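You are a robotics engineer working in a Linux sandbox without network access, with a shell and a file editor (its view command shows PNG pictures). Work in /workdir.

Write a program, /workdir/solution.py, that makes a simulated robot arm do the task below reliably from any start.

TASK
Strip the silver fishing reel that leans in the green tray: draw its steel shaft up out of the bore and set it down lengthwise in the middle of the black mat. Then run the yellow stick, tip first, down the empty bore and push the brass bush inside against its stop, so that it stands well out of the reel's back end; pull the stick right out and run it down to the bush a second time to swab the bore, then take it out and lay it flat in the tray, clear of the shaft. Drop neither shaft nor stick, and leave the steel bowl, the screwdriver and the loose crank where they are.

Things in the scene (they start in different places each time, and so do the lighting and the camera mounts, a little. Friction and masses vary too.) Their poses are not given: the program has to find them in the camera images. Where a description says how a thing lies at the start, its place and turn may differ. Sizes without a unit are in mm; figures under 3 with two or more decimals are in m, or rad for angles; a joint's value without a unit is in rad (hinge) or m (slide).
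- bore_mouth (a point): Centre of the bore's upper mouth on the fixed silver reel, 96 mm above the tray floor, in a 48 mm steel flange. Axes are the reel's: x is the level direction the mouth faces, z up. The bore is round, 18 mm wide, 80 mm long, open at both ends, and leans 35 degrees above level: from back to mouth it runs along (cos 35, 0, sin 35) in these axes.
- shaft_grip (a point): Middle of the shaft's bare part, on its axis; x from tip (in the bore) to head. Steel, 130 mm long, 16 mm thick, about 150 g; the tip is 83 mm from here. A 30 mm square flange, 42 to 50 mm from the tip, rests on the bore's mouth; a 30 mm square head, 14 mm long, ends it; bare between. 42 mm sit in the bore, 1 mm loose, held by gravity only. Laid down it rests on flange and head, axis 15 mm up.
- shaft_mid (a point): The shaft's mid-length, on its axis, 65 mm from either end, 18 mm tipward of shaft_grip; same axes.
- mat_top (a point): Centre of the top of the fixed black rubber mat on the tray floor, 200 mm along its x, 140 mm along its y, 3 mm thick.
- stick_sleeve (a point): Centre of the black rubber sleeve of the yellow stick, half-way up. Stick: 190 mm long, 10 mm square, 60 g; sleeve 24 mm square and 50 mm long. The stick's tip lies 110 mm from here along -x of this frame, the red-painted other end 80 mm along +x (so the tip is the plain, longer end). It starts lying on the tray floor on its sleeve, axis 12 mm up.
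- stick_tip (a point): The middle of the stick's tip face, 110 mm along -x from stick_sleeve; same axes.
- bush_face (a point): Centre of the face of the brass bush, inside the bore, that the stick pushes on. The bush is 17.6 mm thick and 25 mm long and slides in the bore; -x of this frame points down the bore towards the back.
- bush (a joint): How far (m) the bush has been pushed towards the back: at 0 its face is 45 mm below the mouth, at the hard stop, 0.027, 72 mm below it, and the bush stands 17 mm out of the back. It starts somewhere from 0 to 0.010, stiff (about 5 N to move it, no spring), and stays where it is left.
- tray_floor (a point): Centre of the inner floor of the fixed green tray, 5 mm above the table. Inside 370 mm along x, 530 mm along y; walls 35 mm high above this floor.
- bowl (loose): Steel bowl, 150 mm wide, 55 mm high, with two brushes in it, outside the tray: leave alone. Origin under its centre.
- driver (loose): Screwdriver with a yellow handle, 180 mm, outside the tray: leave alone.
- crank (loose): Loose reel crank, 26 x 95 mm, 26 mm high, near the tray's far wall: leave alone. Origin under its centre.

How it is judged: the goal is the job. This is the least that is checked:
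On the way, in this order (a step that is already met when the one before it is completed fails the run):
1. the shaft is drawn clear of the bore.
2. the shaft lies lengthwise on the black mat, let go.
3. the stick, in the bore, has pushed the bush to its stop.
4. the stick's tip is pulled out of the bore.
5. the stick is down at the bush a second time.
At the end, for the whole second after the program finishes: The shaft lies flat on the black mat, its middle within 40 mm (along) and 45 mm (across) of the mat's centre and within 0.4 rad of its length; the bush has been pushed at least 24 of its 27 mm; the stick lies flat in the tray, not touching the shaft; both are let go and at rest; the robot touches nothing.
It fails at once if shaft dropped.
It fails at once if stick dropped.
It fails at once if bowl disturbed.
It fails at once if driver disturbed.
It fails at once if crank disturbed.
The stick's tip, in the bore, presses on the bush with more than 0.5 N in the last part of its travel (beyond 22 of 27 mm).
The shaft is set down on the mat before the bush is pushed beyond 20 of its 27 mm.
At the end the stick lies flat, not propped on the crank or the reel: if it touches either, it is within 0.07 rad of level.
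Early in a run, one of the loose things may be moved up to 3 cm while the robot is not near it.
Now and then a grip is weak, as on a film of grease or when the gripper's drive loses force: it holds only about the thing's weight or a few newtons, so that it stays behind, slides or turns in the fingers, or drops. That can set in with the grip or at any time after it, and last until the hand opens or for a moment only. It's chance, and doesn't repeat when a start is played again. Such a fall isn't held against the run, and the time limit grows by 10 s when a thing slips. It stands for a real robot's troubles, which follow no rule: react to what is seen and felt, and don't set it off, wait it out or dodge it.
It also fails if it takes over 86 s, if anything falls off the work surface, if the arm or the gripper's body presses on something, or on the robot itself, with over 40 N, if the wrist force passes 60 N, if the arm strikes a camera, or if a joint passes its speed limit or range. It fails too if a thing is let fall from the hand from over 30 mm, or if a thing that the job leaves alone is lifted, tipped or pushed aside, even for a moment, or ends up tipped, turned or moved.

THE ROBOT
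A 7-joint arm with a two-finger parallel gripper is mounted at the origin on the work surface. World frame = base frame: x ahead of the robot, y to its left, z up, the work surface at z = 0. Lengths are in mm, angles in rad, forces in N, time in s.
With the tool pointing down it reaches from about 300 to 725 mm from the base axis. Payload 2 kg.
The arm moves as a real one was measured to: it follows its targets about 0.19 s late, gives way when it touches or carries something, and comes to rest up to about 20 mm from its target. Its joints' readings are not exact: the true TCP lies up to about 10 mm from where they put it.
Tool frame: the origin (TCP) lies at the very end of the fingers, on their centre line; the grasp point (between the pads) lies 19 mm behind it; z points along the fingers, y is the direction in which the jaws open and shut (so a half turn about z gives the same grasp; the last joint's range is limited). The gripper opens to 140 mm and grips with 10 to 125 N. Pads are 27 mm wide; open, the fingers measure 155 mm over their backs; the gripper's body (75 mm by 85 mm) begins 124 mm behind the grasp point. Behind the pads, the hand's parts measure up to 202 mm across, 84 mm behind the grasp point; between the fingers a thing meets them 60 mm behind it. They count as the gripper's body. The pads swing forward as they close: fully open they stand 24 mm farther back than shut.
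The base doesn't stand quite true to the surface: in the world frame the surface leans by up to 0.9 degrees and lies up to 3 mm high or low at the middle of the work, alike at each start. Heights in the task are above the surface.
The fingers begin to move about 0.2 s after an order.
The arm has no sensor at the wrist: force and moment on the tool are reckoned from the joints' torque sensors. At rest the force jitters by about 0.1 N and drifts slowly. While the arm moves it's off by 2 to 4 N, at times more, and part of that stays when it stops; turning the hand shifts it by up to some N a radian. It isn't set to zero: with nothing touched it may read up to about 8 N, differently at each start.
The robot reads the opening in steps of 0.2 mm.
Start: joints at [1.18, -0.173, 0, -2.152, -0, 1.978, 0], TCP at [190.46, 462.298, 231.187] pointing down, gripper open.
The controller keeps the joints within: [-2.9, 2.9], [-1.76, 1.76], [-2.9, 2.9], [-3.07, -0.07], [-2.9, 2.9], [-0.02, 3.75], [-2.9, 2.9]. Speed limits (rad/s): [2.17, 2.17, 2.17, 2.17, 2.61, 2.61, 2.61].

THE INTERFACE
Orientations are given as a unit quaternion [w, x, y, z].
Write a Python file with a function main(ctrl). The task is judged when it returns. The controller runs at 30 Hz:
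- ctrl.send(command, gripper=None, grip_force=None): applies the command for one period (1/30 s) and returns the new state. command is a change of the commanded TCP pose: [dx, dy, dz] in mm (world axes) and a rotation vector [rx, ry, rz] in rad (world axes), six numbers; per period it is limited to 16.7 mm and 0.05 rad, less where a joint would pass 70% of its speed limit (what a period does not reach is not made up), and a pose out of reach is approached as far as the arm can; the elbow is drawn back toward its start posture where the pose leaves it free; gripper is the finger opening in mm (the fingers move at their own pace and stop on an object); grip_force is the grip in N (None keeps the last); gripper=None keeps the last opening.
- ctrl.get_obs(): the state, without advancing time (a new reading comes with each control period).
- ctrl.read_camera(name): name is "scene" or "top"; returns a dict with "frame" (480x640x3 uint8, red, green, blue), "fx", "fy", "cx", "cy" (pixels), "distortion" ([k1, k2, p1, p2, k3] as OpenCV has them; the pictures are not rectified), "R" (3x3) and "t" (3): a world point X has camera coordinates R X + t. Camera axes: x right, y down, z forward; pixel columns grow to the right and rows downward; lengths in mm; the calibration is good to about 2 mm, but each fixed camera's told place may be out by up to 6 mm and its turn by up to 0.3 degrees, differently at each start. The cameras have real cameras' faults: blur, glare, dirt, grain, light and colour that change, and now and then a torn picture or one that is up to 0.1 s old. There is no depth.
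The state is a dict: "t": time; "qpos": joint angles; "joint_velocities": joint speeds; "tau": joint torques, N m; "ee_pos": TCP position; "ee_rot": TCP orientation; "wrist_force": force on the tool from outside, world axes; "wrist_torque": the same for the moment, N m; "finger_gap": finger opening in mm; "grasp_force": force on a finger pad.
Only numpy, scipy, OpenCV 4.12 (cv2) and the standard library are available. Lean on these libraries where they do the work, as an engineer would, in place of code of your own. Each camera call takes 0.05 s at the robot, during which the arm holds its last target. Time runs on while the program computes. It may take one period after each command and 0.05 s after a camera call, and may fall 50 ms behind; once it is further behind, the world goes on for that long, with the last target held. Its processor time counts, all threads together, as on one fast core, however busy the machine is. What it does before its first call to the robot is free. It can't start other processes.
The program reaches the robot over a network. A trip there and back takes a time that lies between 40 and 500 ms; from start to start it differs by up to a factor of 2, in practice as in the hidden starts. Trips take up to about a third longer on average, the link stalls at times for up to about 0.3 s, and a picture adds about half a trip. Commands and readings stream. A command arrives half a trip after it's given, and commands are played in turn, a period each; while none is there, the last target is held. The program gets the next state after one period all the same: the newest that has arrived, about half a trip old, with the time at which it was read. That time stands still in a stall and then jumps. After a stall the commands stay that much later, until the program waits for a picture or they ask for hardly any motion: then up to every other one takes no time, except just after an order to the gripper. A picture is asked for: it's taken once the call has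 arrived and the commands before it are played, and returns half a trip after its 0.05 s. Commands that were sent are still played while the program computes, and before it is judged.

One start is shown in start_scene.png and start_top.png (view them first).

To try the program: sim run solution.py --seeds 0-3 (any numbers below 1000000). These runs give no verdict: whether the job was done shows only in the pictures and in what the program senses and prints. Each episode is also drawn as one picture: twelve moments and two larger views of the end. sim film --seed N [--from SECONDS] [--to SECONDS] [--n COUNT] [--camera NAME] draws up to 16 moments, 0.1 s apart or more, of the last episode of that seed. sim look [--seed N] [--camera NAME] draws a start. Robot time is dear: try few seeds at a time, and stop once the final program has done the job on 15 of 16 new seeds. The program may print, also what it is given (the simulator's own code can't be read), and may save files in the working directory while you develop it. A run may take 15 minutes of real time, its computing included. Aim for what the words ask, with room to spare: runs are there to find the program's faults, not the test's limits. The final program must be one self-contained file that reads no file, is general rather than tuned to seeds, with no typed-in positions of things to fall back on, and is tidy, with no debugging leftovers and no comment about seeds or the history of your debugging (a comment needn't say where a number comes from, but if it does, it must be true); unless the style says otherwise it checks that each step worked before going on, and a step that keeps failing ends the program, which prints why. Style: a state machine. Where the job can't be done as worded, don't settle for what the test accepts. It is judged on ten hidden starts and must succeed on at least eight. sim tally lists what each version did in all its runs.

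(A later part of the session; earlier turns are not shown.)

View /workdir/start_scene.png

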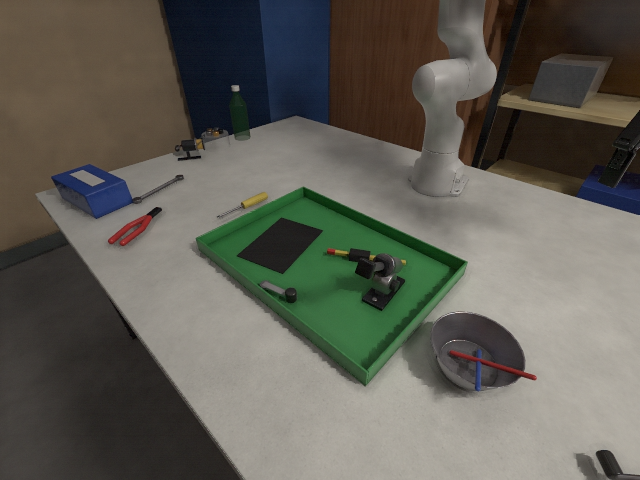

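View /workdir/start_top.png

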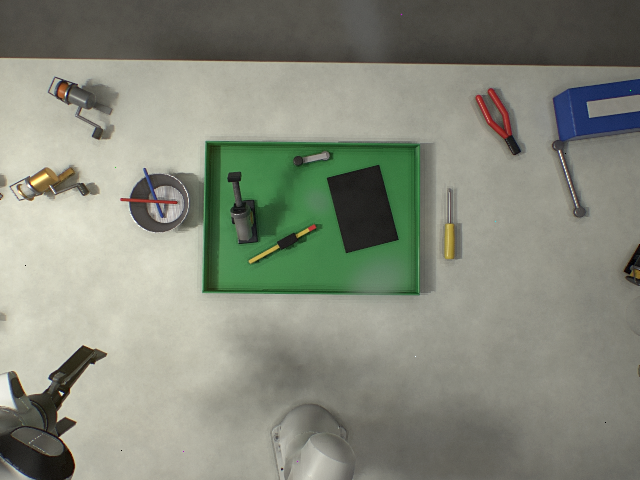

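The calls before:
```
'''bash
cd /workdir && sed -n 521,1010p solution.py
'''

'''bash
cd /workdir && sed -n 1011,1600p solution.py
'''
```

```text
    tilts = [turn(y=angle) for angle in np.arange(-0.8, 0.81, 0.05)]
    propped, better = likeliest(views, STICK_PROBES, pose @ pose_grid(np.outer(heights, ray / ray[2]), tilts))
    if better > likeliest(views, STICK_PROBES, pose[None])[1] + 0.1:
        pose = propped
    return fit(views, STICK, pose, (4, 4, 1, 0, 0.02, 0.05), blockers)[0], score


def follow_stick(views, last, blockers):
    """The lying stick, perhaps partly hidden; returns `last` itself unless it has clearly been shifted."""
    steps = np.arange(-36, 37, 3)
    poses = last @ pose_grid(grid(steps, steps, [0]), [turn(z=angle) for angle in np.arange(-0.4, 0.41, 0.05)])
    pose, score = likeliest(views, STICK_PROBES, poses)
    if score < likeliest(views, STICK_PROBES, last[None])[1] + 0.25:
        return last
    pose, support = fit(views, STICK, pose, (4, 4, 1, 0, 0.02, 0.05), blockers)
    return pose if support > 0.45 else last


def find_fingers(views, parts, guess, doubt, blockers):
    """The tool's pose from the pads' outlines, and the edge support."""
    shifts = grid(*[np.arange(-2.3 * doubt, 2.3 * doubt + 1, 2.5)] * 3)
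    shifts = shifts[norm(shifts, axis=1) < 2.5 * doubt]
    scores = sum(outline_scores(view, parts, guess, shifts, blockers) for view in views)
    best = shifts[np.argmax(scores - 0.6 * (norm(shifts, axis=1) / doubt) ** 2)]
    return fit(views, parts, guess @ shift(*best), [2] * 3 + [0.004] * 3, blockers, (1.5, 1.0))


def find_near(views, item, guess, slide, tilt, blockers):
    """A thing that may have slid along its axis and tilted by up to so much; returns pose and edge support."""
    def steps(most, size):
        return np.arange(-round(most / size), round(most / size) + 1) * size

    poses = guess @ pose_grid(grid([0], steps(4, 4), steps(8, 4)), [turn(y=angle) for angle in steps(tilt, 0.06)])
    poses = (poses[:, None] @ np.array([shift(x=x) for x in steps(slide, 3)])).reshape(-1, 4, 4)
    away = norm(poses[:, :3, 3] - guess[:3, 3], axis=1) + 60 * norm(poses[:, :3, 0] - guess[:3, 0], axis=1)
    scores = np.mean([likeness(view, item.probes, poses) for view in views], axis=0) - 0.001 * away
    spread = (4, 3, 4, 0, 0.05, 0.012) if tilt else (4, 3, 4, 0, 0.001, 0.002)
    return fit(views, item.parts, poses[scores.argmax()], spread, blockers)


# ---------------------------------------------------------------------------- the arm

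RATE = 30
LINKS = [(0, 333, 0), (0, 0, -1), (0, 316, 1), (82.5, 0, 1), (-82.5, 384, -1), (0, 0, 1), (88, 0, 1)]
FLANGE, TOOL_LENGTH = 107.0, 350.866
START_JOINTS = np.array([1.18, -0.173, 0, -2.152, 0, 1.978, 0])
# The joint ranges that plans may use, well inside the real ones.
LOWEST = np.array([-2.6, -1.5, -2.6, -2.92, -2.4, 0.3, -2.6])
HIGHEST = np.array([2.6, 1.5, 2.6, -0.75, 2.4, 3.5, 2.6])
SLACK = 0.09  # more for a thing already in the hand, whose hold is never quite the planned one

# The arm's springs, dry friction and sag, fitted to recorded motions (SI units, up to a common scale).
JOINT_SPRINGS = np.array([29.0, 42.0, 80.0, 39.0, 51.0, 33.0, 8.0])
FLANGE_SPRINGS = np.array([414.0] * 3 + [13.1] * 3)
JOINT_FRICTION = np.array([0.58, 1.12, 1.11, 1.11, 1.23, 0.78, 0.3])
SAG_WEIGHT, SAG_POINT = 3.8, np.array([-27.0, 0.0, -19.0])
DELAY, SMOOTHING = 5, 2.7  # periods: the readings follow a command after a delay and two first-order lags
# The outer loop's gains: on the error, on its integral (per second), and on the friction.
GAIN, TRIM_GAIN, FRICTION_GAIN = 0.4, 0.6, 1.15
FINGER_FLEX = 0.06  # mm by which the gap reads low, per N of grip


class Fault(Exception):
    """A step did not work."""


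def joint_frames(joints):
    """LINKS holds the modified Denavit-Hartenberg a, d and sin(alpha)."""
    pose, frames = np.eye(4), []
    for (a, d, sa), c, s in zip(LINKS, np.cos(joints), np.sin(joints)):
        ca = 1 - abs(sa)
        pose = pose @ [[c, -s, 0, a], [s * ca, c * ca, -sa, -d * sa], [s * sa, c * sa, ca, d * ca], [0, 0, 0, 1]]
        frames.append(pose)
    return np.array(frames)


def kinematics(joints):
    """Tool pose and Jacobian."""
    frames = joint_frames(joints)
    pose, axes = frames[-1] @ shift(z=TOOL_LENGTH), frames[:, :3, 2]
    return pose, np.c_[np.cross(axes, pose[:3, 3] - frames[:, :3, 3]), axes].T


def wrist_angle(pose):
    """The last joint's angle, if the tool points down and has this pose's place and heading."""
    return wrap(bearing(pose) - heading(pose))


def joints_for(pose):
    """Joints that reach a pose with the elbow upright (joint 3 at zero), or None."""
    joints = np.array([bearing(pose), 0.1, 0, -2.2, 0, 2.3, wrist_angle(pose)])
    scale = np.array([1 / 400] * 3 + [1] * 3)
    for _ in range(30):
        reached, jacobian = kinematics(joints)
        error = np.r_[minus(pose, reached) * scale, -0.03 * joints[2]]
        if norm(error[:6]) < 0.004:
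            joints[6] = wrap(joints[6])
            return joints
        rows = np.vstack([jacobian * scale[:, None], 0.03 * np.eye(7)[2]])
        step = np.linalg.solve(rows.T @ rows + 0.002 * np.eye(7), rows.T @ error)
        joints = joints + step / max(1, 2.5 * abs(step).max())
    return None


def reachable(*poses, slack=0.0):
    return all(q is not None and (q > LOWEST - slack).all() and (q < HIGHEST + slack).all()
               for q in map(joints_for, poses))


def limited(step, length, angle):
    return step / max(1, norm(step[:3]) / length, norm(step[3:]) / angle)


def ramp(seconds, easing):
    """Shares of a move, one a period: a steady run of `seconds`, smoothed over `easing` more."""
    speed = np.convolve(np.ones(int(seconds * RATE) + 1), np.hanning(int(easing * RATE) + 3)[1:-1])
    return speed / speed.sum()


def straight(step, speed):
    """A straight move as one step a period."""
    seconds = max(norm(step[:3]) / speed, norm(step[3:]) / (speed / 250))
    return np.outer(ramp(seconds, min(0.6, 0.1 + 1.7 * seconds)), step)


class Arm:
    """The arm and gripper, with an outer loop that takes out the sag and the joints' dry friction."""

    def __init__(self, ctrl):
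        self.ctrl = ctrl
        self.obs = ctrl.get_obs()
        self.bias = np.zeros(6)  # from where the joints put the tool to where the cameras see it
        self.goal = self.pose
        self.sent = kinematics(START_JOINTS)[0]
        self.recent = deque([np.zeros(6)] * DELAY, maxlen=DELAY)
        self.lag = np.zeros((2, 6))
        self.error, self.trim = np.zeros(6), np.zeros(6)
        self.sliding, self.drift = np.zeros(7), np.zeros(7)
        self.forces = deque([self.obs["wrist_force"]], maxlen=12)
        self.zero = self.forces[0]
        self.stale = 0
        self.width = None  # of what is held
        self.untouched = 0  # periods since the pads last felt anything

    @property
    def pose(self):
        pose = shift(*self.obs["ee_pos"])
        pose[:3, :3] = Rotation.from_quat(self.obs["ee_rot"], scalar_first=True).as_matrix()
        return plus(pose, self.bias)

    @property
    def force(self):
        return np.mean(list(self.forces)[-2:], axis=0) - self.zero

    @property
    def gap(self):
        return self.obs["finger_gap"] + FINGER_FLEX * self.obs["grasp_force"]

    @property
    def is_empty(self):
        return self.gap < 5 or self.untouched > 12

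    @property
    def hand(self):
        return hand_parts(round(self.gap)), self.pose

    @property
    def forearm(self):
        return FOREARM, joint_frames(self.obs["qpos"])[4]

    def tare(self):
        self.zero = np.mean(self.forces, axis=0)

    def correct(self, offset):
        """Take note that the tool is `offset` away from where it was thought to be."""
        step = np.r_[offset, 0, 0, 0]
        self.bias = self.bias + step
        self.goal, self.sent = plus(self.goal, step), plus(self.sent, step)

    def _send(self, command, rate=np.zeros(6), **gripper):
        """One period. Also advances the model of how far the arm should trail a goal that moves by `rate`."""
        self.recent.append(rate)
        self.lag -= rate
        self.lag[0] += (-sum(self.recent) - self.lag[0]) / SMOOTHING
        self.lag[1] += (self.lag[0] - self.lag[1]) / SMOOTHING
        obs = self.ctrl.send(command, **gripper)
        self.sent = plus(self.sent, command)
        self.stale = self.stale + 1 if obs["t"] <= self.obs["t"] else 0
        self.obs = obs
        self.forces.append(obs["wrist_force"])

    def _ride_out_stall(self):
        """Stand still while the link is down, and as long again, which lets the late commands catch up."""
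        periods = 0
        while self.stale and periods < 2 * RATE:
            self._send(np.zeros(6))
            periods += 1
        for _ in range(periods + 2):
            self._send(np.zeros(6))

    def step(self, goal, friction=1.0, thrust=np.zeros(3), **gripper):
        """Track `goal` for one period, also pushing against the joints' friction and with the force `thrust`."""
        if self.stale > 1:
            self._ride_out_stall()
        pose, rate = self.pose, minus(goal, self.goal)
        self.goal = goal
        before = self.error
        if not self.stale:
            self.error = limited(minus(goal, pose) - rate + self.lag[1], 15, 0.05)
        trend = limited(self.error - before, 1, 0.004)
        if norm(rate[:3]) < 2 and norm(rate[3:]) < 0.005 and norm(self.force) < 4 and norm(thrust) < 0.5:
            self.trim += (TRIM_GAIN * self.error + 1.2 * (self.error - limited(self.error, 4, 0.015))) / RATE

        jacobian = kinematics(self.obs["qpos"])[1]
        inverse = np.linalg.pinv(jacobian)
        speeds = np.asarray(self.obs["joint_velocities"])
        self.drift += 0.15 * (speeds - inverse @ jacobian @ speeds - self.drift)  # the elbow's own motion
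        wanted = inverse @ (rate * RATE + self.error + 6 * trend) + self.drift
        self.sliding += 0.3 * (friction * np.tanh(wanted / 0.006) - self.sliding)

        def at(point):
            return (jacobian[:3] + np.cross(jacobian[3:].T, pose[:3, :3] @ point).T) / 1000

        flange = np.r_[at([0, 0, FLANGE - TOOL_LENGTH]), jacobian[3:]]
        springs = np.diag(JOINT_SPRINGS) + flange.T * FLANGE_SPRINGS @ flange
        torque = FRICTION_GAIN * JOINT_FRICTION * self.sliding + SAG_WEIGHT * at(SAG_POINT)[2] + thrust @ at([0, 0, 0])
        target = plus(goal, GAIN * (self.error + trend) + self.trim + jacobian @ np.linalg.solve(springs, torque))
        command = limited(minus(target, self.sent), 16, 0.048)
        self._send(command / max(1, abs(inverse @ command).max() / 0.043), rate, **gripper)
        self.untouched = 0 if self.obs["grasp_force"] > 0.05 else self.untouched + 1
        if self.width is not None and (self.gap < self.width - 5 or self.is_empty):
            self.width = None
            raise Fault("it slipped out of the grip")

    def hold(self, seconds, friction=1.0):
        for _ in range(round(seconds * RATE)):
            self.step(self.goal, friction)

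    def halt(self):
        """Make the place where the tool is now the goal."""
        self.goal = self.pose
        self.recent.extend([np.zeros(6)] * DELAY)
        self.lag[:] = 0
        self.hold(0.1, friction=0)

    def settle(self, within=1.0, seconds=1.5):
        """Wait until the tool stays at its goal; says whether it does."""
        calm = 0
        for _ in range(round(seconds * RATE)):
            self.step(self.goal)
            miss = minus(self.goal, self.pose)
            calm = calm + 1 if norm(miss[:3]) < within and norm(miss[3:]) < within / 130 else 0
            if calm == 4:
                return True
        return False

    def _follow(self, *legs):
        """Play moves one after the other, each blended into the next, and stop at a bump."""
        steps = legs[0]
        for leg in legs[1:]:
            both = min(11, len(steps), len(leg))
            steps = np.r_[steps[:-both], steps[-both:] + leg[:both], leg[both:]]
        limit = max(15, norm(self.force) + 10)
        for step in steps:
            self.step(plus(self.goal, step))
            self.zero = self.zero + 2.5 * norm(step[3:]) * self.force  # turning the hand shifts the reading
            if norm(self.force) > limit:
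                self.halt()
                raise Fault("the hand bumped into something")

    def move(self, goal, speed=150.0):
        """A straight move through free space."""
        self._follow(straight(minus(goal, self.goal), speed))

    def travel(self, goal, height):
        """Up to `height`, across, and down to the goal. The hand turns the way the last joint's range allows."""
        start, end = raised(self.goal, height), raised(goal, height)
        joints = joints_for(end)
        if joints is None:
            raise Fault("the place is out of reach")
        swing = joints - self.obs["qpos"]
        rough = bearing(end) - bearing(start) - swing[6]
        spin = rough + wrap(heading(end) - heading(start) - rough)
        step = np.r_[minus(end, start)[:3], minus(turn(z=-spin) @ end, start)[3:]]
        seconds = max(norm(step[:3]) / 390, np.hypot(spin, norm(step[3:])) / 1.25, abs(swing[6]) / 1.25)
        across = [start] + [plus(plus(start, s * step), [0, 0, 0, 0, 0, s * spin]) for s in ramp(seconds, 0.6).cumsum()]
        self._follow(straight(minus(start, self.goal), 280),
                     np.array([minus(b, a) for a, b in itertools.pairwise(across)]),
                     straight(minus(goal, end), 210))
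        self.tare()

    def _feel(self, direction, advances, limit):
        """Against resistance, the goal's lead is turned into thrust: a lead alone would push sideways as well."""
        resisted = withheld = 0.0
        for advance in advances:
            along = self.force @ direction
            side = self.force - along * direction
            if -along > limit:
                self.halt()
                return True
            if norm(side) > 30:
                self.halt()
                raise Fault("the hand is being forced sideways")
            resisted += 0.3 * (max(0, -along - 1.5) - resisted)
            excess = np.clip((self.error[:3] @ direction - 4) / 2, -0.2 * withheld, abs(advance) * (resisted > 0.5))
            withheld += excess
            give = side * max(0, 1 - 3.5 / max(norm(side), 1e-6)) / RATE
            self.step(shift(*((advance - excess) * direction + give)) @ self.goal,
                      thrust=(0.75 * resisted + 0.45 * withheld) * direction)
        return False

    def feel(self, direction, distance, speed, limit):
        """Move along a line, giving way sideways. Stops and returns True if resisted with over `limit`."""
        return self._feel(direction, ramp(abs(distance) / speed, 0.3) * distance, limit)

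    def press(self, direction, distance, speed, limit):
        """Like feel, but keeps on until the tool itself, not just its goal, has covered the distance."""
        start = self.pose

        def advances():
            for period in range(round((abs(distance) + 60) / speed * RATE)):
                if minus(self.pose, start)[:3] @ direction >= distance:
                    return
                yield speed / RATE * min(1, 0.4 + period / 8)

        return self._feel(direction, advances(), limit)

    def grope(self, face, radius):
        """Slide in a spiral over the y-z plane of `face`, leaning on it. Says whether the tool sank into a hole."""
        start, inward, angle = self.pose, -face[:3, 0], 1.5
        growth = 3.4 / (2 * np.pi)
        while growth * angle < radius and norm(self.force) < 25:
            angle += 13 / RATE / (growth * np.hypot(angle, 3))
            offset = face[:3, :3] @ [-4, growth * angle * np.cos(angle), growth * angle * np.sin(angle)]
            self.step(shift(*offset) @ start, thrust=2.5 * inward)
            if minus(self.pose, start)[:3] @ inward > 3:
                self.halt()
                return True
        self.halt()
        return False

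    def open(self, gap, wait=True):
        self.width = None
        self.step(self.goal, gripper=gap, grip_force=40)
        for _ in range(2 * RATE * wait):
            self.step(self.goal, friction=0)
            if abs(self.obs["finger_gap"] - gap) < 2:
                break

    def close(self, width, force):
        """Grip something of a known width; a grip that does not come up to force is taken anew."""
        start = self.obs["finger_gap"]
        for _ in range(3):
            self.step(self.goal, friction=0, gripper=0, grip_force=force)
            gaps = deque(maxlen=5)
            for _ in range(2 * RATE):
                self.step(self.goal, friction=0)
                gaps.append(self.obs["finger_gap"])
                if gaps[0] < start - 2 and np.ptp(gaps) < 0.5:
                    break
            if abs(self.gap - width) > 4:
                raise Fault(f"the fingers stopped at {self.gap:.0f} mm instead of {width} mm")
            if self.obs["grasp_force"] > force / 3:
                self.width = self.gap
                return
            self.open(start)
        raise Fault("the grip does not come up to force")


# ---------------------------------------------------------------------------- planning

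# width: between the pads; rest: height of the axis when it lies; holds: where along it to grip, best first.
Item = namedtuple("Item", "name parts probes width force rest ends holds")
THE_SHAFT = Item("shaft", SHAFT, HELD_SHAFT_PROBES, 16, 70, 15, (-83, 47), (-6, 2, 10))
THE_STICK = Item("stick", STICK, STICK_PROBES, 24, 80, 12, (-110, 80), (0, 8, -5))
# tool: where to close the fingers; hold: the tool's pose on the thing once they have; suits: it will do for the task.
Grasp = namedtuple("Grasp", "tool hold opening suits")

PAD_OVERLAP = 9.0  # how far the finger ends reach past the axis of what they grip
APPROACH = 46.0
TRAVEL_HEIGHT = 205.0


def upright(pose):
    """The pose rolled about its x axis until its y axis is level."""
    return shift(*pose[:3, 3]) @ turn(z=heading(pose)) @ turn(y=-np.arcsin(np.clip(pose[2, 0], -1, 1)))


def rolled(pose, roll):
    """The pose rolled about its x axis, and lifted by as much as that lowers one finger."""
    return pose @ shift(z=22 * abs(roll)) @ turn(x=roll)


def hold_at(along, pitch, flipped):
    """The tool's pose on a thing: across its axis from above, leaning by `pitch` towards its +x end."""
    overlap = PAD_OVERLAP - 9 * abs(pitch)  # a leaning pad's corner reaches lower
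    return shift(x=along) @ turn(y=pitch) @ turn(x=np.pi) @ turn(z=np.pi * flipped) @ shift(z=overlap)


@cache
def hand_points(gap):
    """Points spread over the gripper, for clearance checks."""
    pairs = np.array([pair for part in hand_parts(gap)[:-2] for pair in itertools.combinations(part.corners, 2)])
    points = np.concatenate([s * pairs[:, 0] + (1 - s) * pairs[:, 1] for s in (0, 1, 0.5, 0.25, 0.75)])
    knuckles = grid((-14, 14), (-68, 68), [-165])
    return np.r_[points[np.unique((points / 7).round(), axis=0, return_index=True)[1]], knuckles]


def clearance(points, obstacles):
    """Least distance from a set of points (or from each set of a stack) to a list of (parts, pose)."""
    least = np.inf
    for parts, pose in obstacles:
        local = carry(inv(pose), points)
        least = np.minimum(least, np.min([part.distance(local).min(-1) for part in parts], axis=0))
    return least


def grasp_options(item, pose, obstacles):
    """Ways to get the fingers round a thing, best first, as (cost, along, pitch, roll, opening)."""
    options = []
    for spares, rolls in (((28, 18), [0]), ((18, 12), (0, 0.18, -0.18))):  # the second set is for tight spots
        for along, pitch, spare, roll in itertools.product(item.holds, (0, 0.2, -0.2, 0.4, -0.35, 0.55), spares, rolls):
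            points = hand_points(item.width + spare)
            tool = rolled(pose, roll) @ hold_at(along, pitch, False)
            room = clearance(carry(tool, np.r_[points, points - 25 * UP]), obstacles)
            cost = 12 * abs(pitch) + 40 * abs(roll) + abs(along - item.holds[0]) / 4 + 110 / spare
            if room > 0:
                options.append((cost + 1.5 * max(0, 14 - room), along, pitch, roll, item.width + spare))
        if options and min(options)[0] < 22:
            break
    return sorted(options)


def plan_grasp(item, pose, obstacles, later):
    """The best Grasp within the arm's reach.

    `later` lists alternatives, each a list of poses to which the thing is to be taken. If no
    Grasp suits any of them, one is returned that at least picks the thing up.
    """
    options, fallback = grasp_options(item, pose, obstacles), None
    for pitch in dict.fromkeys(option[2] for option in options):
        _, along, _, roll, opening = next(option for option in options if option[2] == pitch)
        for flipped in (False, True):
            hold = hold_at(along, pitch, flipped)
            tool = rolled(pose, roll) @ hold
            above = tool @ shift(z=-APPROACH)
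            if reachable(tool, above, raised(above, TRAVEL_HEIGHT)):
                if any(reachable(*(goal @ hold for goal in goals)) for goals in later):
                    return Grasp(tool, hold, opening, True)
                fallback = fallback or Grasp(tool, hold, opening, False)
    if fallback is None:
        raise Fault(f"there is no way to get the fingers round the {item.name}")
    return fallback


def lean_of(hold):
    """The `pitch` of a hold."""
    return np.arctan2(-hold[0, 2], -hold[2, 2])


def plan_landing(item, hold, places):
    """The first of the places in reach, and the tool's poses from first touch until the thing lies there.

    If the thing has turned further in the fingers than the hand can lean, one end lands first and
    the hand comes down in an arc about that end.
    """
    pads, lean = carry(hold, [0, 0, -PAD_OVERLAP]), lean_of(hold)
    for place in places[:40]:
        for rest in (np.clip(lean, -0.56, 0.56) - lean, -lean):
            tool = place @ shift(*pads) @ turn(y=rest) @ shift(*-pads) @ hold
            if reachable(tool, raised(tool, TRAVEL_HEIGHT), slack=SLACK):
                end = shift(x=item.ends[int(rest > 0)])
                tilts = [end @ turn(y=a) @ inv(end) for a in np.linspace(0, rest, 1 + int(abs(rest) / 0.4 + 0.8))]
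                return place, [shift(*(carry(place @ tilt, pads) - carry(place, pads))) @ tool for tilt in tilts[::-1]]
    raise Fault(f"there is no place within reach for the {item.name}")


def footprint(item):
    """Points on a lying thing's sides, and on the sides of the hand that lets go of it."""
    half = item.width / 2 + 8
    return np.r_[grid(np.linspace(*item.ends, 9), (-item.rest, item.rest), [-3]),
                 grid((-14, 14), (-half - 8, half + 8), [0]) + [item.holds[0], 0, 0],
                 grid((-18, 18), (-half - 36, half + 36), (70, 105))]


def mat_places(mat, obstacles):
    """Poses for the shaft along the mat, best first, with their costs: distance from the middle plus crowding."""
    offsets = grid(np.arange(-24, 25, 8), np.arange(-32, 33, 4), [0])
    middles = mat @ pose_grid(offsets + (MAT_HEIGHT + THE_SHAFT.rest) * UP, [turn(), turn(z=np.pi)])
    poses = middles @ inv(SHAFT_MIDDLE)
```

```text
    away = np.repeat(norm(offsets, axis=1), 2)
    crowded = (8 - clearance(carry(poses, footprint(THE_SHAFT)), obstacles)).clip(0)
    order = np.argsort(away + 10 * crowded - 5 * poses[:, 0, 0])  # the head away from the robot saves a turn
    return poses[order], (away + 10 * crowded)[order]


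def floor_places(tray, obstacles, tool, wrist, hold, to_regrasp):
    """Poses for the held stick on the open tray floor, best first: roomy, and near the tool and its wrist angle."""
    places = carry(tray, grid(np.arange(-140, 141, 20), np.arange(-220, 221, 20), [THE_STICK.rest]))
    places = places[(clearance(places[:, None], obstacles) > 28) & (norm(places, axis=1) < 680)]
    poses = pose_grid(places, [tray @ turn(z=angle) for angle in np.radians(np.arange(0, 360, 15))])
    poses = poses[abs(wrist_angle(poses @ hold)) < 2.3]
    if to_regrasp:
        poses = poses[abs(wrist_angle(poses)) < 2.1]
    room = clearance(carry(poses, footprint(THE_STICK)), obstacles)
    flanges = carry(poses @ hold, [[0, 0, -TOOL_LENGTH]])[:, 0, :2]
    effort = (norm(poses[:, :2, 3] - tool[:2, 3], axis=1) / 60 + 3 * abs(wrist_angle(poses @ hold) - wrist)
              + (norm(flanges, axis=1) - 660).clip(0) / 5)
    order = np.argsort(effort - room.clip(max=30))
    return poses[order[room[order] > 5]]


# ---------------------------------------------------------------------------- the state machine

CAMERAS = ("top", "scene")
STANDOFF = 14.0  # of the stick's tip from the mouth, before and after a stroke
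LOOK_HEIGHT = 140.0  # of the tool, for the look at what it holds before setting it down
STROKES = 2
TIME_LIMIT = 86.0
MAX_FAULTS = 4  # of any one state
SIDE_ON = 0.4  # angle between line of sight and stick from which the scene camera sees the tip past the fingers


class State(Enum):
    SURVEY = auto()
    GRASP_SHAFT = auto()
    DRAW_SHAFT = auto()
    LAY_SHAFT = auto()
    GRASP_STICK = auto()
    CARRY_STICK = auto()
    ENTER_BORE = auto()
    PUSH_BUSH = auto()
    REGRIP = auto()
    WITHDRAW = auto()
    LAY_STICK = auto()
    INSPECT = auto()
    RECOVER = auto()
    DONE = auto()


def has_moved(a, b):
    step = minus(a, b)
    return norm(step[:3]) > 7 or norm(step[3:]) > 0.08


class Job:
    """Each State is a method that returns the next State, or raises a Fault, which leads to RECOVER."""

    def __init__(self, ctrl):
        self.ctrl, self.arm = ctrl, Arm(ctrl)
        self.cameras, self.views = {}, []
        self.tray = self.mat = self.reel = self.bore = self.crank = None
        self.poses = {}  # of shaft and stick, where they were last seen or put
        self.held = None  # the Item in the hand
        self.hold = None  # the tool's pose on it
        self.calibrated = False  # the cameras have seen the fingers
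        self.mat_cleared = False
        self.strokes = 0
        self.at_stop = False  # a stroke has reached the stop, and the stick has not been out since
        self.aim = np.zeros(2)  # where, across the bore, touch has shown the mouth to be
        self.misses = 0  # spirals that did not find the mouth

    def run(self):
        state, faults, visits = State.SURVEY, Counter(), Counter()
        while state is not State.DONE:
            visits[state] += 1
            if visits[state] > 3 * MAX_FAULTS:
                return self.say(f"giving up: {state.name} keeps coming round without progress")
            self.say(state.name)
            try:
                state = getattr(self, state.name.lower())()
            except Fault as fault:
                faults[state] += 1
                self.say(f"{state.name} failed: {fault}")
                if faults[state] >= MAX_FAULTS:
                    return self.say(f"giving up: {state.name} failed {MAX_FAULTS} times, last because {fault}")
                state = State.SURVEY if state is State.SURVEY else State.RECOVER
        return self.say("done: shaft on the mat, bush at its stop, bore swabbed, stick in the tray")

    # ---- senses

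    def say(self, text):
        print(f"{self.arm.obs['t']:5.1f} s  {text}")

    def look(self, count=1):
        """Stand still and take a View from each camera."""
        self.arm.hold(0.13, friction=0)
        shots = [[self.ctrl.read_camera(name) for name in CAMERAS] for _ in range(count)]
        self.arm.obs = self.ctrl.get_obs()
        self.views = [View(self.cameras.setdefault(name, Camera(own[0])), [shot["frame"] for shot in own])
                      for name, own in zip(CAMERAS, zip(*shots))]
        return self.views

    def obstacles(self, but=None):
        loose = [(item.parts, self.poses[item.name]) for item in (THE_SHAFT, THE_STICK) if item is not but]
        return [(WALLS, self.tray), (REEL, self.reel), (CRANK, self.crank)] + loose

    def blockers(self, item):
        """What may hide a thing from the cameras."""
        return [self.arm.hand, self.arm.forearm, *self.obstacles(item)]

    @property
    def held_pose(self):
        return self.arm.pose @ inv(self.hold)

    def tip(self, item, pose):
        """A thing's tip in the bore's frame: x is negative inside."""
        return carry(inv(self.bore) @ pose, [item.ends[0], 0, 0])

    def in_bore(self, item, pose):
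        tip = self.tip(item, pose)
        return -STOP_DEPTH - 40 < tip[0] < 2 and norm(tip[1:]) < 12

    def aspect(self, pose):
        """The angle between a thing's axis and the scene camera's line of sight."""
        ray = minus(self.cameras["scene"].pose, pose)[:3]
        return np.arccos(abs(ray @ pose[:3, 0]) / norm(ray))

    def across_sight(self, offset):
        """The part of an offset at the tool that lies across the scene camera's line of sight."""
        ray = minus(self.cameras["scene"].pose, self.arm.pose)[:3]
        return offset - ray * (offset @ ray) / (ray @ ray)

    def sight_fingers(self, views):
        """Correct the arm's idea of where it is by where the cameras see the fingers. Says if they were seen.

        The first sighting is over the reel, where the leaning hand shows to both cameras. Elsewhere the
        wrist hides the fingers from above, so later ones only correct across the scene camera's line of sight.
        """
        parts, pose = self.arm.hand
        seen, support = find_fingers(views, parts, pose, 3 if self.calibrated else 9,
                                     [self.arm.forearm, *self.obstacles()])
        if support < 0.3:
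            return False
        offset = minus(seen, pose)[:3]
        self.arm.correct(self.across_sight(offset) if self.calibrated else offset)
        self.calibrated = True
        return True

    def sight_held(self):
        """Measure how the held thing sits in the fingers, in case it has slid or turned. Says if it was seen."""
        item = self.held
        for _ in range(2):
            views, guess = self.look(), self.held_pose
            blockers = self.blockers(item)
            if item is THE_SHAFT:
                for view, solid in itertools.product(views, blockers[:2]):
                    view.blank("changed", *solid, 0.6)
            pose, support = find_near(views, item, guess, 12, 0.12 * (self.aspect(guess) > 0.3), blockers)
            if support < 0.6 or has_moved(pose, guess):
                options = [(pose, support), fit(views, item.parts, guess, (2, 2, 2, 0, 0.001, 0.002), blockers)]
                far = find_near(views, item, guess, 66, 1.8, blockers)
                if has_moved(far[0], guess):
                    options.append(far)
                pose, support = max(options, key=lambda option: option[1] - 0.1 * has_moved(option[0], guess))
            if support > 0.35:
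                self.hold = inv(pose) @ self.arm.pose
                return True
        return False

    def sight_tip(self):
        """Where the held stick's tip is seen, in the bore's frame."""
        if not self.sight_held():
            raise Fault("the stick cannot be made out in the hand")
        return self.tip(THE_STICK, self.held_pose)

    def sight_stick(self, views):
        """The stick when it is not held: left in the bore, or lying."""
        blockers = self.blockers(THE_STICK)
        pose, support = find_near(views, THE_STICK, self.bore @ turn(y=0.1) @ shift(x=62), 30, 0.12, blockers)
        if support > 0.5 and self.in_bore(THE_STICK, pose):
            return pose
        pose, score = find_lying_stick(views, self.tray, blockers)
        if score < 0.5:
            raise Fault("the stick is nowhere to be seen")
        return pose

    def stick_was_shifted(self):
        """Check the latest pictures for whether the stick still lies where it did, and follow it if not."""
        last = self.poses["stick"]
        self.poses["stick"] = follow_stick(self.views, last, self.blockers(THE_STICK))
        return self.poses["stick"] is not last

    def sight_shaft(self, views):
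        """The shaft when it is not held: where it last was, or lying anywhere in the tray."""
        blockers, last = self.blockers(THE_SHAFT), self.poses["shaft"]
        if self.in_bore(THE_SHAFT, last):  # the empty reel lends this outline some edges too
            options = [(last, fit(views, SHAFT, last, (1, 1, 1, 0, 0.01, 0.01), blockers, (1.0,))[1] - 0.15)]
        else:
            pose, support = fit(views, SHAFT, last, (3, 3, 1, 0, 0.01, 0.02), blockers)
            options = [(pose, support + 0.05)]
        known = [self.arm.hand, (REEL, self.reel), (CRANK, self.crank), (STICK, self.poses["stick"])]
        for view, (parts, pose) in itertools.product(views, known):
            view.blank("arrived", parts, pose, 0.2)
        pose, score = search_floor(views, self.tray, LYING_SHAFT_PROBES, THE_SHAFT.rest + 2,
                                   lambda places: shows(views[0], "arrived", places) > 0.3)
        if score > 0.25:
            for way in (turn(), SHAFT_REVERSED, shift(x=-14) @ SHAFT_REVERSED):  # its dark head may not show
                options.append(fit(views, SHAFT, pose @ way, (3, 1, 1, 0, 0.01, 0.02), blockers, (1.2, 1.0)))
        pose, support = max(options, key=lambda option: option[1])
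        if support < 0.25:
            raise Fault("the shaft is nowhere to be seen")
        return pose

    def lies_flat(self, item, pose):
        ends = carry(inv(self.tray) @ pose, grid(item.ends, [0], [0]))
        return (abs(ends[:, :2]) < TRAY_HALF).all() and (abs(ends[:, 2] - item.rest - 1) < 8).all()

    # ---- motions

    def travel(self, goal):
        """Go to a pose; unless it is close by, on a path that clears the reel and whatever stands in it."""
        occupied = any(self.in_bore(item, self.poses[item.name]) for item in (THE_SHAFT, THE_STICK))
        height = TRAVEL_HEIGHT + (15 if self.held else 0 if occupied else -40)
        step = minus(goal, self.arm.goal)
        self.arm.travel(goal, height if norm(step[:2]) > 45 or abs(step[5]) > 0.4 else goal[2, 3])

    def approach(self, item, later):
        """Plan a Grasp, stop short of it with the fingers open, and check fingers and stick by sight."""
        for _ in range(3):
            pose = self.poses[item.name]
            grasp = plan_grasp(item, upright(pose), self.obstacles(item), later)
            self.arm.open(grasp.opening, wait=False)
            self.travel(grasp.tool @ shift(z=-APPROACH))
            if not (self.arm.settle(4, 1.0) or self.arm.settle(6, 3.0)):
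                raise Fault("the arm does not get to its place")
            if not (self.sight_fingers(self.look()) or self.calibrated or self.sight_fingers(self.look(3))):
                raise Fault("the fingers cannot be made out")
            if not (self.stick_was_shifted() and item is THE_STICK):
                return grasp
        raise Fault("the stick keeps moving")

    def pick(self, item, grasp):
        """Go the rest of the way to a Grasp by touch, and grip."""
        arm, down = self.arm, grasp.tool[:3, 2]
        arm.move(grasp.tool @ shift(z=-40), 60)
        arm.tare()
        touched = arm.feel(down, 40, 50, 8)
        arm.settle(1.8, 0.7)
        if touched or arm.force @ down < -6:
            if minus(grasp.tool, arm.pose)[:3] @ down > 7:
                raise Fault(f"the fingers landed on something on their way to the {item.name}")
            arm.move(arm.pose @ shift(z=-3))  # the finger ends are on the floor
            arm.settle(1.8, 0.5)
        arm.close(item.width, item.force)
        self.held, self.hold = item, grasp.hold

    def put(self, find_places):
        """Carry the held thing to the best place in reach, look again, set it down by touch and let go."""
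        arm, item, hold = self.arm, self.held, self.hold
        place, arc = plan_landing(item, hold, find_places())
        self.travel(raised(arc[0], LOOK_HEIGHT))
        arm.settle(8, 0.5)
        self.sight_held()
        slip = minus(self.held_pose, arm.pose @ inv(hold))
        if norm(self.across_sight(slip[:3])) > 8 or norm(slip[3:]) > 0.12:
            self.say(f"the {item.name} has moved in the fingers")
        else:
            self.hold = hold
        if (item is THE_SHAFT and self.stick_was_shifted()) or self.hold is not hold:
            place, arc = plan_landing(item, self.hold, find_places())
            self.travel(raised(shift(z=25) @ arc[0], LOOK_HEIGHT))
        arm.move(shift(z=20) @ arc[0], 240)
        arm.settle(7, 0.4)
        arm.tare()
        if not arm.press(-UP, 40, 30, 5):
            raise Fault(f"the {item.name} did not touch down")
        if arm.pose[2, 3] > arc[-1][2, 3] + 7:  # one end is down: a light grip lets it swing level
            arm.step(arm.goal, grip_force=10)
            for tool in [*arc[1:], shift(z=-6) @ arc[-1]]:
                step = minus(tool, arm.pose)[:3]
                if arm.press(step / norm(step), norm(step), 45, 14):
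                    break
            if arm.pose[2, 3] > arc[-1][2, 3] + 20:
                arm.step(arm.goal, grip_force=item.force)
                raise Fault(f"the {item.name} does not come down flat")
        arm.open(item.width + 16)
        self.held, self.poses[item.name] = None, place

    def stick_goal(self, standoff):
        """The stick's pose in line with the bore, its tip `standoff` outside the mouth."""
        return self.bore @ shift(standoff - THE_STICK.ends[0], *self.aim)

    def stick_sits_well(self):
        """Is the hold still one with which the stick can be run into the bore?"""
        pads = carry(self.hold, [0, 0, -PAD_OVERLAP])
        stroke = [self.stick_goal(standoff) @ self.hold for standoff in (-STOP_DEPTH, STANDOFF)]
        return (-30 < pads[0] < 27 and pads[2] < 16 and -0.5 < lean_of(self.hold) < 0.9
                and reachable(*stroke, slack=SLACK))

    def line_up(self):
        """Bring the stick, which has just been sighted, in line with the bore. Says whether it would stay there."""
        tip = self.tip(THE_STICK, self.held_pose)
        for _ in range(4):
            if not self.stick_sits_well():
                break
            near = tip[0] < STANDOFF + 9 and norm(tip[1:] - self.aim) < 5
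            self.arm.move(self.stick_goal(STANDOFF - 5 * near) @ self.hold, 60 if near else 110)
            self.arm.settle(1.8 if near else 2.5, 0.7)
            if near:
                return True
            tip = self.sight_tip()
        return False

    # ---- states

    def survey(self):
        """Find everything in the tray, and make the two cameras agree about it."""
        self.cameras.clear()
        views = self.look(3)
        top = views[0]
        tray = find_tray(top)
        if tray is None:
            raise Fault("the tray is nowhere to be seen")
        things = []
        seated = REEL + [Part(carry(SHAFT_SEAT, part.corners), part.cue) for part in SHAFT]
        for name, parts, finder in (("mat", MAT, find_mat), ("stick", STICK, lambda *_: find_lying_stick(views, tray)),
                                    ("reel", seated, find_reel)):
            pose, score = finder(top, tray)
            if score < 0.5:
                raise Fault(f"the {name} is nowhere to be seen")
            top.blank("solid", parts, pose, 0.3)
            things.append((parts, pose))
        self.tray, self.mat, self.poses["stick"], self.reel = align_cameras(views, tray, things)
        self.bore, self.poses["shaft"] = self.reel @ BORE, self.reel @ SHAFT_SEAT
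        self.crank, score = find_crank(top, self.tray)
        if score < 0.35:
            raise Fault("the crank is nowhere to be seen")
        del top.solid  # the cached cue, from which things have been painted out
        for view in views:
            view.camera.first = view
        return State.GRASP_SHAFT

    def grasp_shaft(self):
        seated = self.in_bore(THE_SHAFT, self.poses["shaft"])
        places = mat_places(self.mat, self.obstacles(THE_SHAFT))[0]
        grasp = self.approach(THE_SHAFT, [[places[0]], [places[0] @ SHAFT_REVERSED]])
        if seated and not self.mat_cleared and mat_places(self.mat, self.obstacles(THE_SHAFT))[1][0] > 19:
            self.say("the stick reaches over the middle of the mat; moving it first")
            self.mat_cleared = True
            return State.GRASP_STICK
        self.pick(THE_SHAFT, grasp)
        return State.DRAW_SHAFT if seated else State.LAY_SHAFT

    def draw_shaft(self):
        """Pull far enough to clear the mouth even if the pads have slid up to the shaft's head."""
        out = (self.bore @ turn(y=0.02))[:3, 0]
        if self.arm.press(out, 30, 45, 22) or self.arm.feel(out, 42, 100, 22):
            raise Fault("the shaft sticks in the bore")
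        return State.LAY_SHAFT

    def lay_shaft(self):
        self.put(lambda: mat_places(self.mat, self.obstacles(THE_SHAFT))[0])
        return State.INSPECT

    def grasp_stick(self):
        """Pick the stick up: for the bore, or only to move it if it is in the way or lies the wrong way round."""
        wanted = self.strokes < STROKES and not self.in_bore(THE_SHAFT, self.poses["shaft"])
        stroke = [self.stick_goal(standoff) for standoff in (-STOP_DEPTH, 30)]
        grasp = self.approach(THE_STICK, [stroke if wanted else []])
        self.pick(THE_STICK, grasp)
        if self.in_bore(THE_STICK, self.held_pose):
            return State.WITHDRAW
        return State.CARRY_STICK if wanted and grasp.suits else State.LAY_STICK

    def carry_stick(self):
        """Bring the tip before the mouth, the stick swung aside if need be to show it, and measure the hold."""
        pivot = shift(*carry(self.bore, [32, 0, 0]))
        swung = (pivot @ turn(z=side * angle) @ inv(pivot) @ self.stick_goal(32)
                 for angle in np.arange(0, 1, 0.07) for side in (-1, 1))
        pose = next((p for p in swung if self.aspect(p) > SIDE_ON and reachable(p @ self.hold)), self.stick_goal(32))
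        self.travel(pose @ self.hold)
        self.arm.settle(4, 1.0)
        self.sight_tip()
        self.aim = np.zeros(2)
        return State.ENTER_BORE

    def enter_bore(self):
        """Line the tip up with the mouth by sight; if it meets the flange all the same, feel for the opening."""
        arm, out = self.arm, self.bore[:3, 0]
        if not self.line_up():
            self.say("the stick does not sit right in the fingers; laying it down to grip it anew")
            return State.LAY_STICK
        arm.tare()
        if not arm.press(-out, self.tip(THE_STICK, self.held_pose)[0] + 8, 25, 7):
            return State.PUSH_BUSH
        self.say("the tip met the flange; feeling for the mouth")
        if arm.grope(self.bore, 9):
            self.aim = self.tip(THE_STICK, self.held_pose)[1:]
            return State.PUSH_BUSH
        arm.feel(out, STANDOFF, 50, 20)
        self.misses += 1
        if self.misses % 2 == 0:
            raise Fault("the tip does not find the mouth")
        return State.CARRY_STICK  # measure the hold again

    def push_bush(self):
        """Push until the stop is felt, at the depth where it should be."""
        pads = carry(self.hold, [0, 0, -PAD_OVERLAP])
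        if pads[0] + 24 * min(0, lean_of(self.hold)) < -17:  # the fingers would meet the flange before the stop
            self.arm.press(-self.bore[:3, 0], 38 + self.tip(THE_STICK, self.held_pose)[0], 30, 8)
            self.arm.settle(3, 0.4)
            return State.REGRIP
        for limit, slack in ((14, 3), (24, 5)):
            depth = -self.tip(THE_STICK, self.held_pose)[0]
            if not self.arm.press(-self.bore[:3, 0], STOP_DEPTH + 8 - depth, 42, limit):
                raise Fault("no stop was felt: the stick slides in the fingers")
            depth = -self.tip(THE_STICK, self.held_pose)[0]
            if abs(depth - STOP_DEPTH) > 3:
                depth = -self.sight_tip()[0]
            if depth > STOP_DEPTH - slack:
                self.strokes, self.at_stop = self.strokes + 1, True
                self.say(f"stroke {self.strokes}: stop felt {depth:.1f} mm below the mouth")
                return State.WITHDRAW
        raise Fault(f"the stick jams {depth:.0f} mm down the bore")

    def regrip(self):
        """Let the bore hold the stick, and take the sleeve by its middle again."""
        arm, flipped = self.arm, self.hold[0, 0] < 0
        lean = np.clip(lean_of(self.hold), 0, 0.4)
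        arm.open(THE_STICK.width + 24)
        self.held, self.poses["stick"] = None, self.held_pose
        pose = self.poses["stick"] = upright(self.sight_stick(self.look()))
        if not self.in_bore(THE_STICK, pose):
            raise Fault("the stick has left the bore")
        hold = hold_at(THE_STICK.holds[0], lean, flipped)
        arm.move(pose @ hold, 60)
        arm.settle(2, 0.8)
        arm.close(THE_STICK.width, THE_STICK.force)
        self.held, self.hold = THE_STICK, hold
        arm.move(self.stick_goal(self.tip(THE_STICK, pose)[0] + 5) @ hold, 50)
        arm.settle(3, 0.6)
        self.sight_tip()
        return State.WITHDRAW if self.at_stop else State.PUSH_BUSH

    def withdraw(self):
        tip, proven = self.tip(THE_STICK, self.held_pose), self.hold
        for _ in range(3):
            if self.arm.feel(self.bore[:3, 0], STANDOFF + 4 - tip[0], 80, 25):
                raise Fault("the stick sticks in the bore")
            self.arm.settle(3, 0.7)
            tip = self.sight_tip()
            if tip[0] > STANDOFF - 2:
                if norm(tip - self.tip(THE_STICK, self.arm.pose @ inv(proven))) < 3.5:
                    self.hold = proven  # no more than the joints' play: keep what got the tip in
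                self.at_stop = False
                return State.ENTER_BORE if self.strokes < STROKES else State.LAY_STICK
        raise Fault("the stick stays behind in the bore")

    def lay_stick(self):
        keep_off_mat = ([box((-100, 100), (-70, 70), (0, 30))], self.mat)
        self.put(lambda: floor_places(self.tray, [keep_off_mat, *self.obstacles(THE_STICK)], self.arm.pose,
                                      self.arm.obs["qpos"][6], self.hold, to_regrasp=self.strokes < STROKES))
        if self.strokes >= STROKES and self.arm.obs["t"] > TIME_LIMIT - 6.5:
            self.say("no time is left for a last look")
            self.arm.move(shift(z=60) @ self.arm.goal, 280)
            self.arm.hold(0.2)
            return State.DONE
        return State.INSPECT

    def inspect(self):
        """Draw the arm out of the cameras' way, see where everything is, and decide what is left to do."""
        stick = self.poses["stick"]
        park = shift(315, np.clip((self.arm.goal[1, 3] + stick[1, 3]) / 2, -150, 150), 200)
        wrist = (self.arm.obs["qpos"][6] + wrist_angle(stick)) / 2
        self.travel(park @ turn(z=bearing(park) - np.clip(wrist, -2, 2)) @ turn(x=np.pi))
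        views = self.look(2)
        stick = self.poses["stick"] = self.sight_stick(views)
        shaft = self.poses["shaft"] = self.sight_shaft(views)
        for parts, pose in [(MAT, self.mat), (REEL, self.reel), (STICK, stick), (SHAFT, shaft)]:
            views[0].blank("solid", parts, pose, 0.3)
        crank, score = find_crank(views[0], self.tray, self.crank)
        if score > 0.5:
            self.crank = crank

        on_mat = inv(self.mat) @ shaft @ SHAFT_MIDDLE
        askew = abs(wrap(2 * heading(on_mat))) / 2
        self.say(f"the shaft is {on_mat[0, 3]:.0f} mm along and {on_mat[1, 3]:.0f} mm across "
                 f"from the mat's middle, {askew:.2f} rad askew")
        time_to_spare = self.arm.obs["t"] < TIME_LIMIT / 3
        central = abs(on_mat[:2, 3]).max() < (24 if time_to_spare else 34)
        if not (self.lies_flat(THE_SHAFT, shaft) and central and askew < 0.25):
            return State.GRASP_SHAFT
        apart = clearance(carry(stick, grid(np.linspace(*THE_STICK.ends, 20), [0], [0])), [(SHAFT, shaft)]) > 16
        if self.strokes < STROKES or not (self.lies_flat(THE_STICK, stick) and apart):
            return State.GRASP_STICK
        return State.DONE

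    def recover(self):
        """Decide how to go on after a Fault, without letting anything fall."""
        arm, item = self.arm, self.held
        arm.halt()
        if item and not arm.is_empty:
            self.sight_held()
        if item and not arm.is_empty:
            arm.width, depth = arm.gap, -self.tip(item, self.held_pose)[0]
            if not self.in_bore(item, self.held_pose):
                return State.LAY_SHAFT if item is THE_SHAFT else State.LAY_STICK
            if item is THE_STICK:
                return State.REGRIP if depth > 38 else State.WITHDRAW
            arm.press(-self.bore[:3, 0], 42 - depth, 30, 10)  # seat the shaft again
        self.held = None
        arm.open(max(40, round(arm.gap) + 8))
        arm.move(arm.goal @ shift(z=-30), 200)
        return State.INSPECT


def main(ctrl):
    Job(ctrl).run()
```

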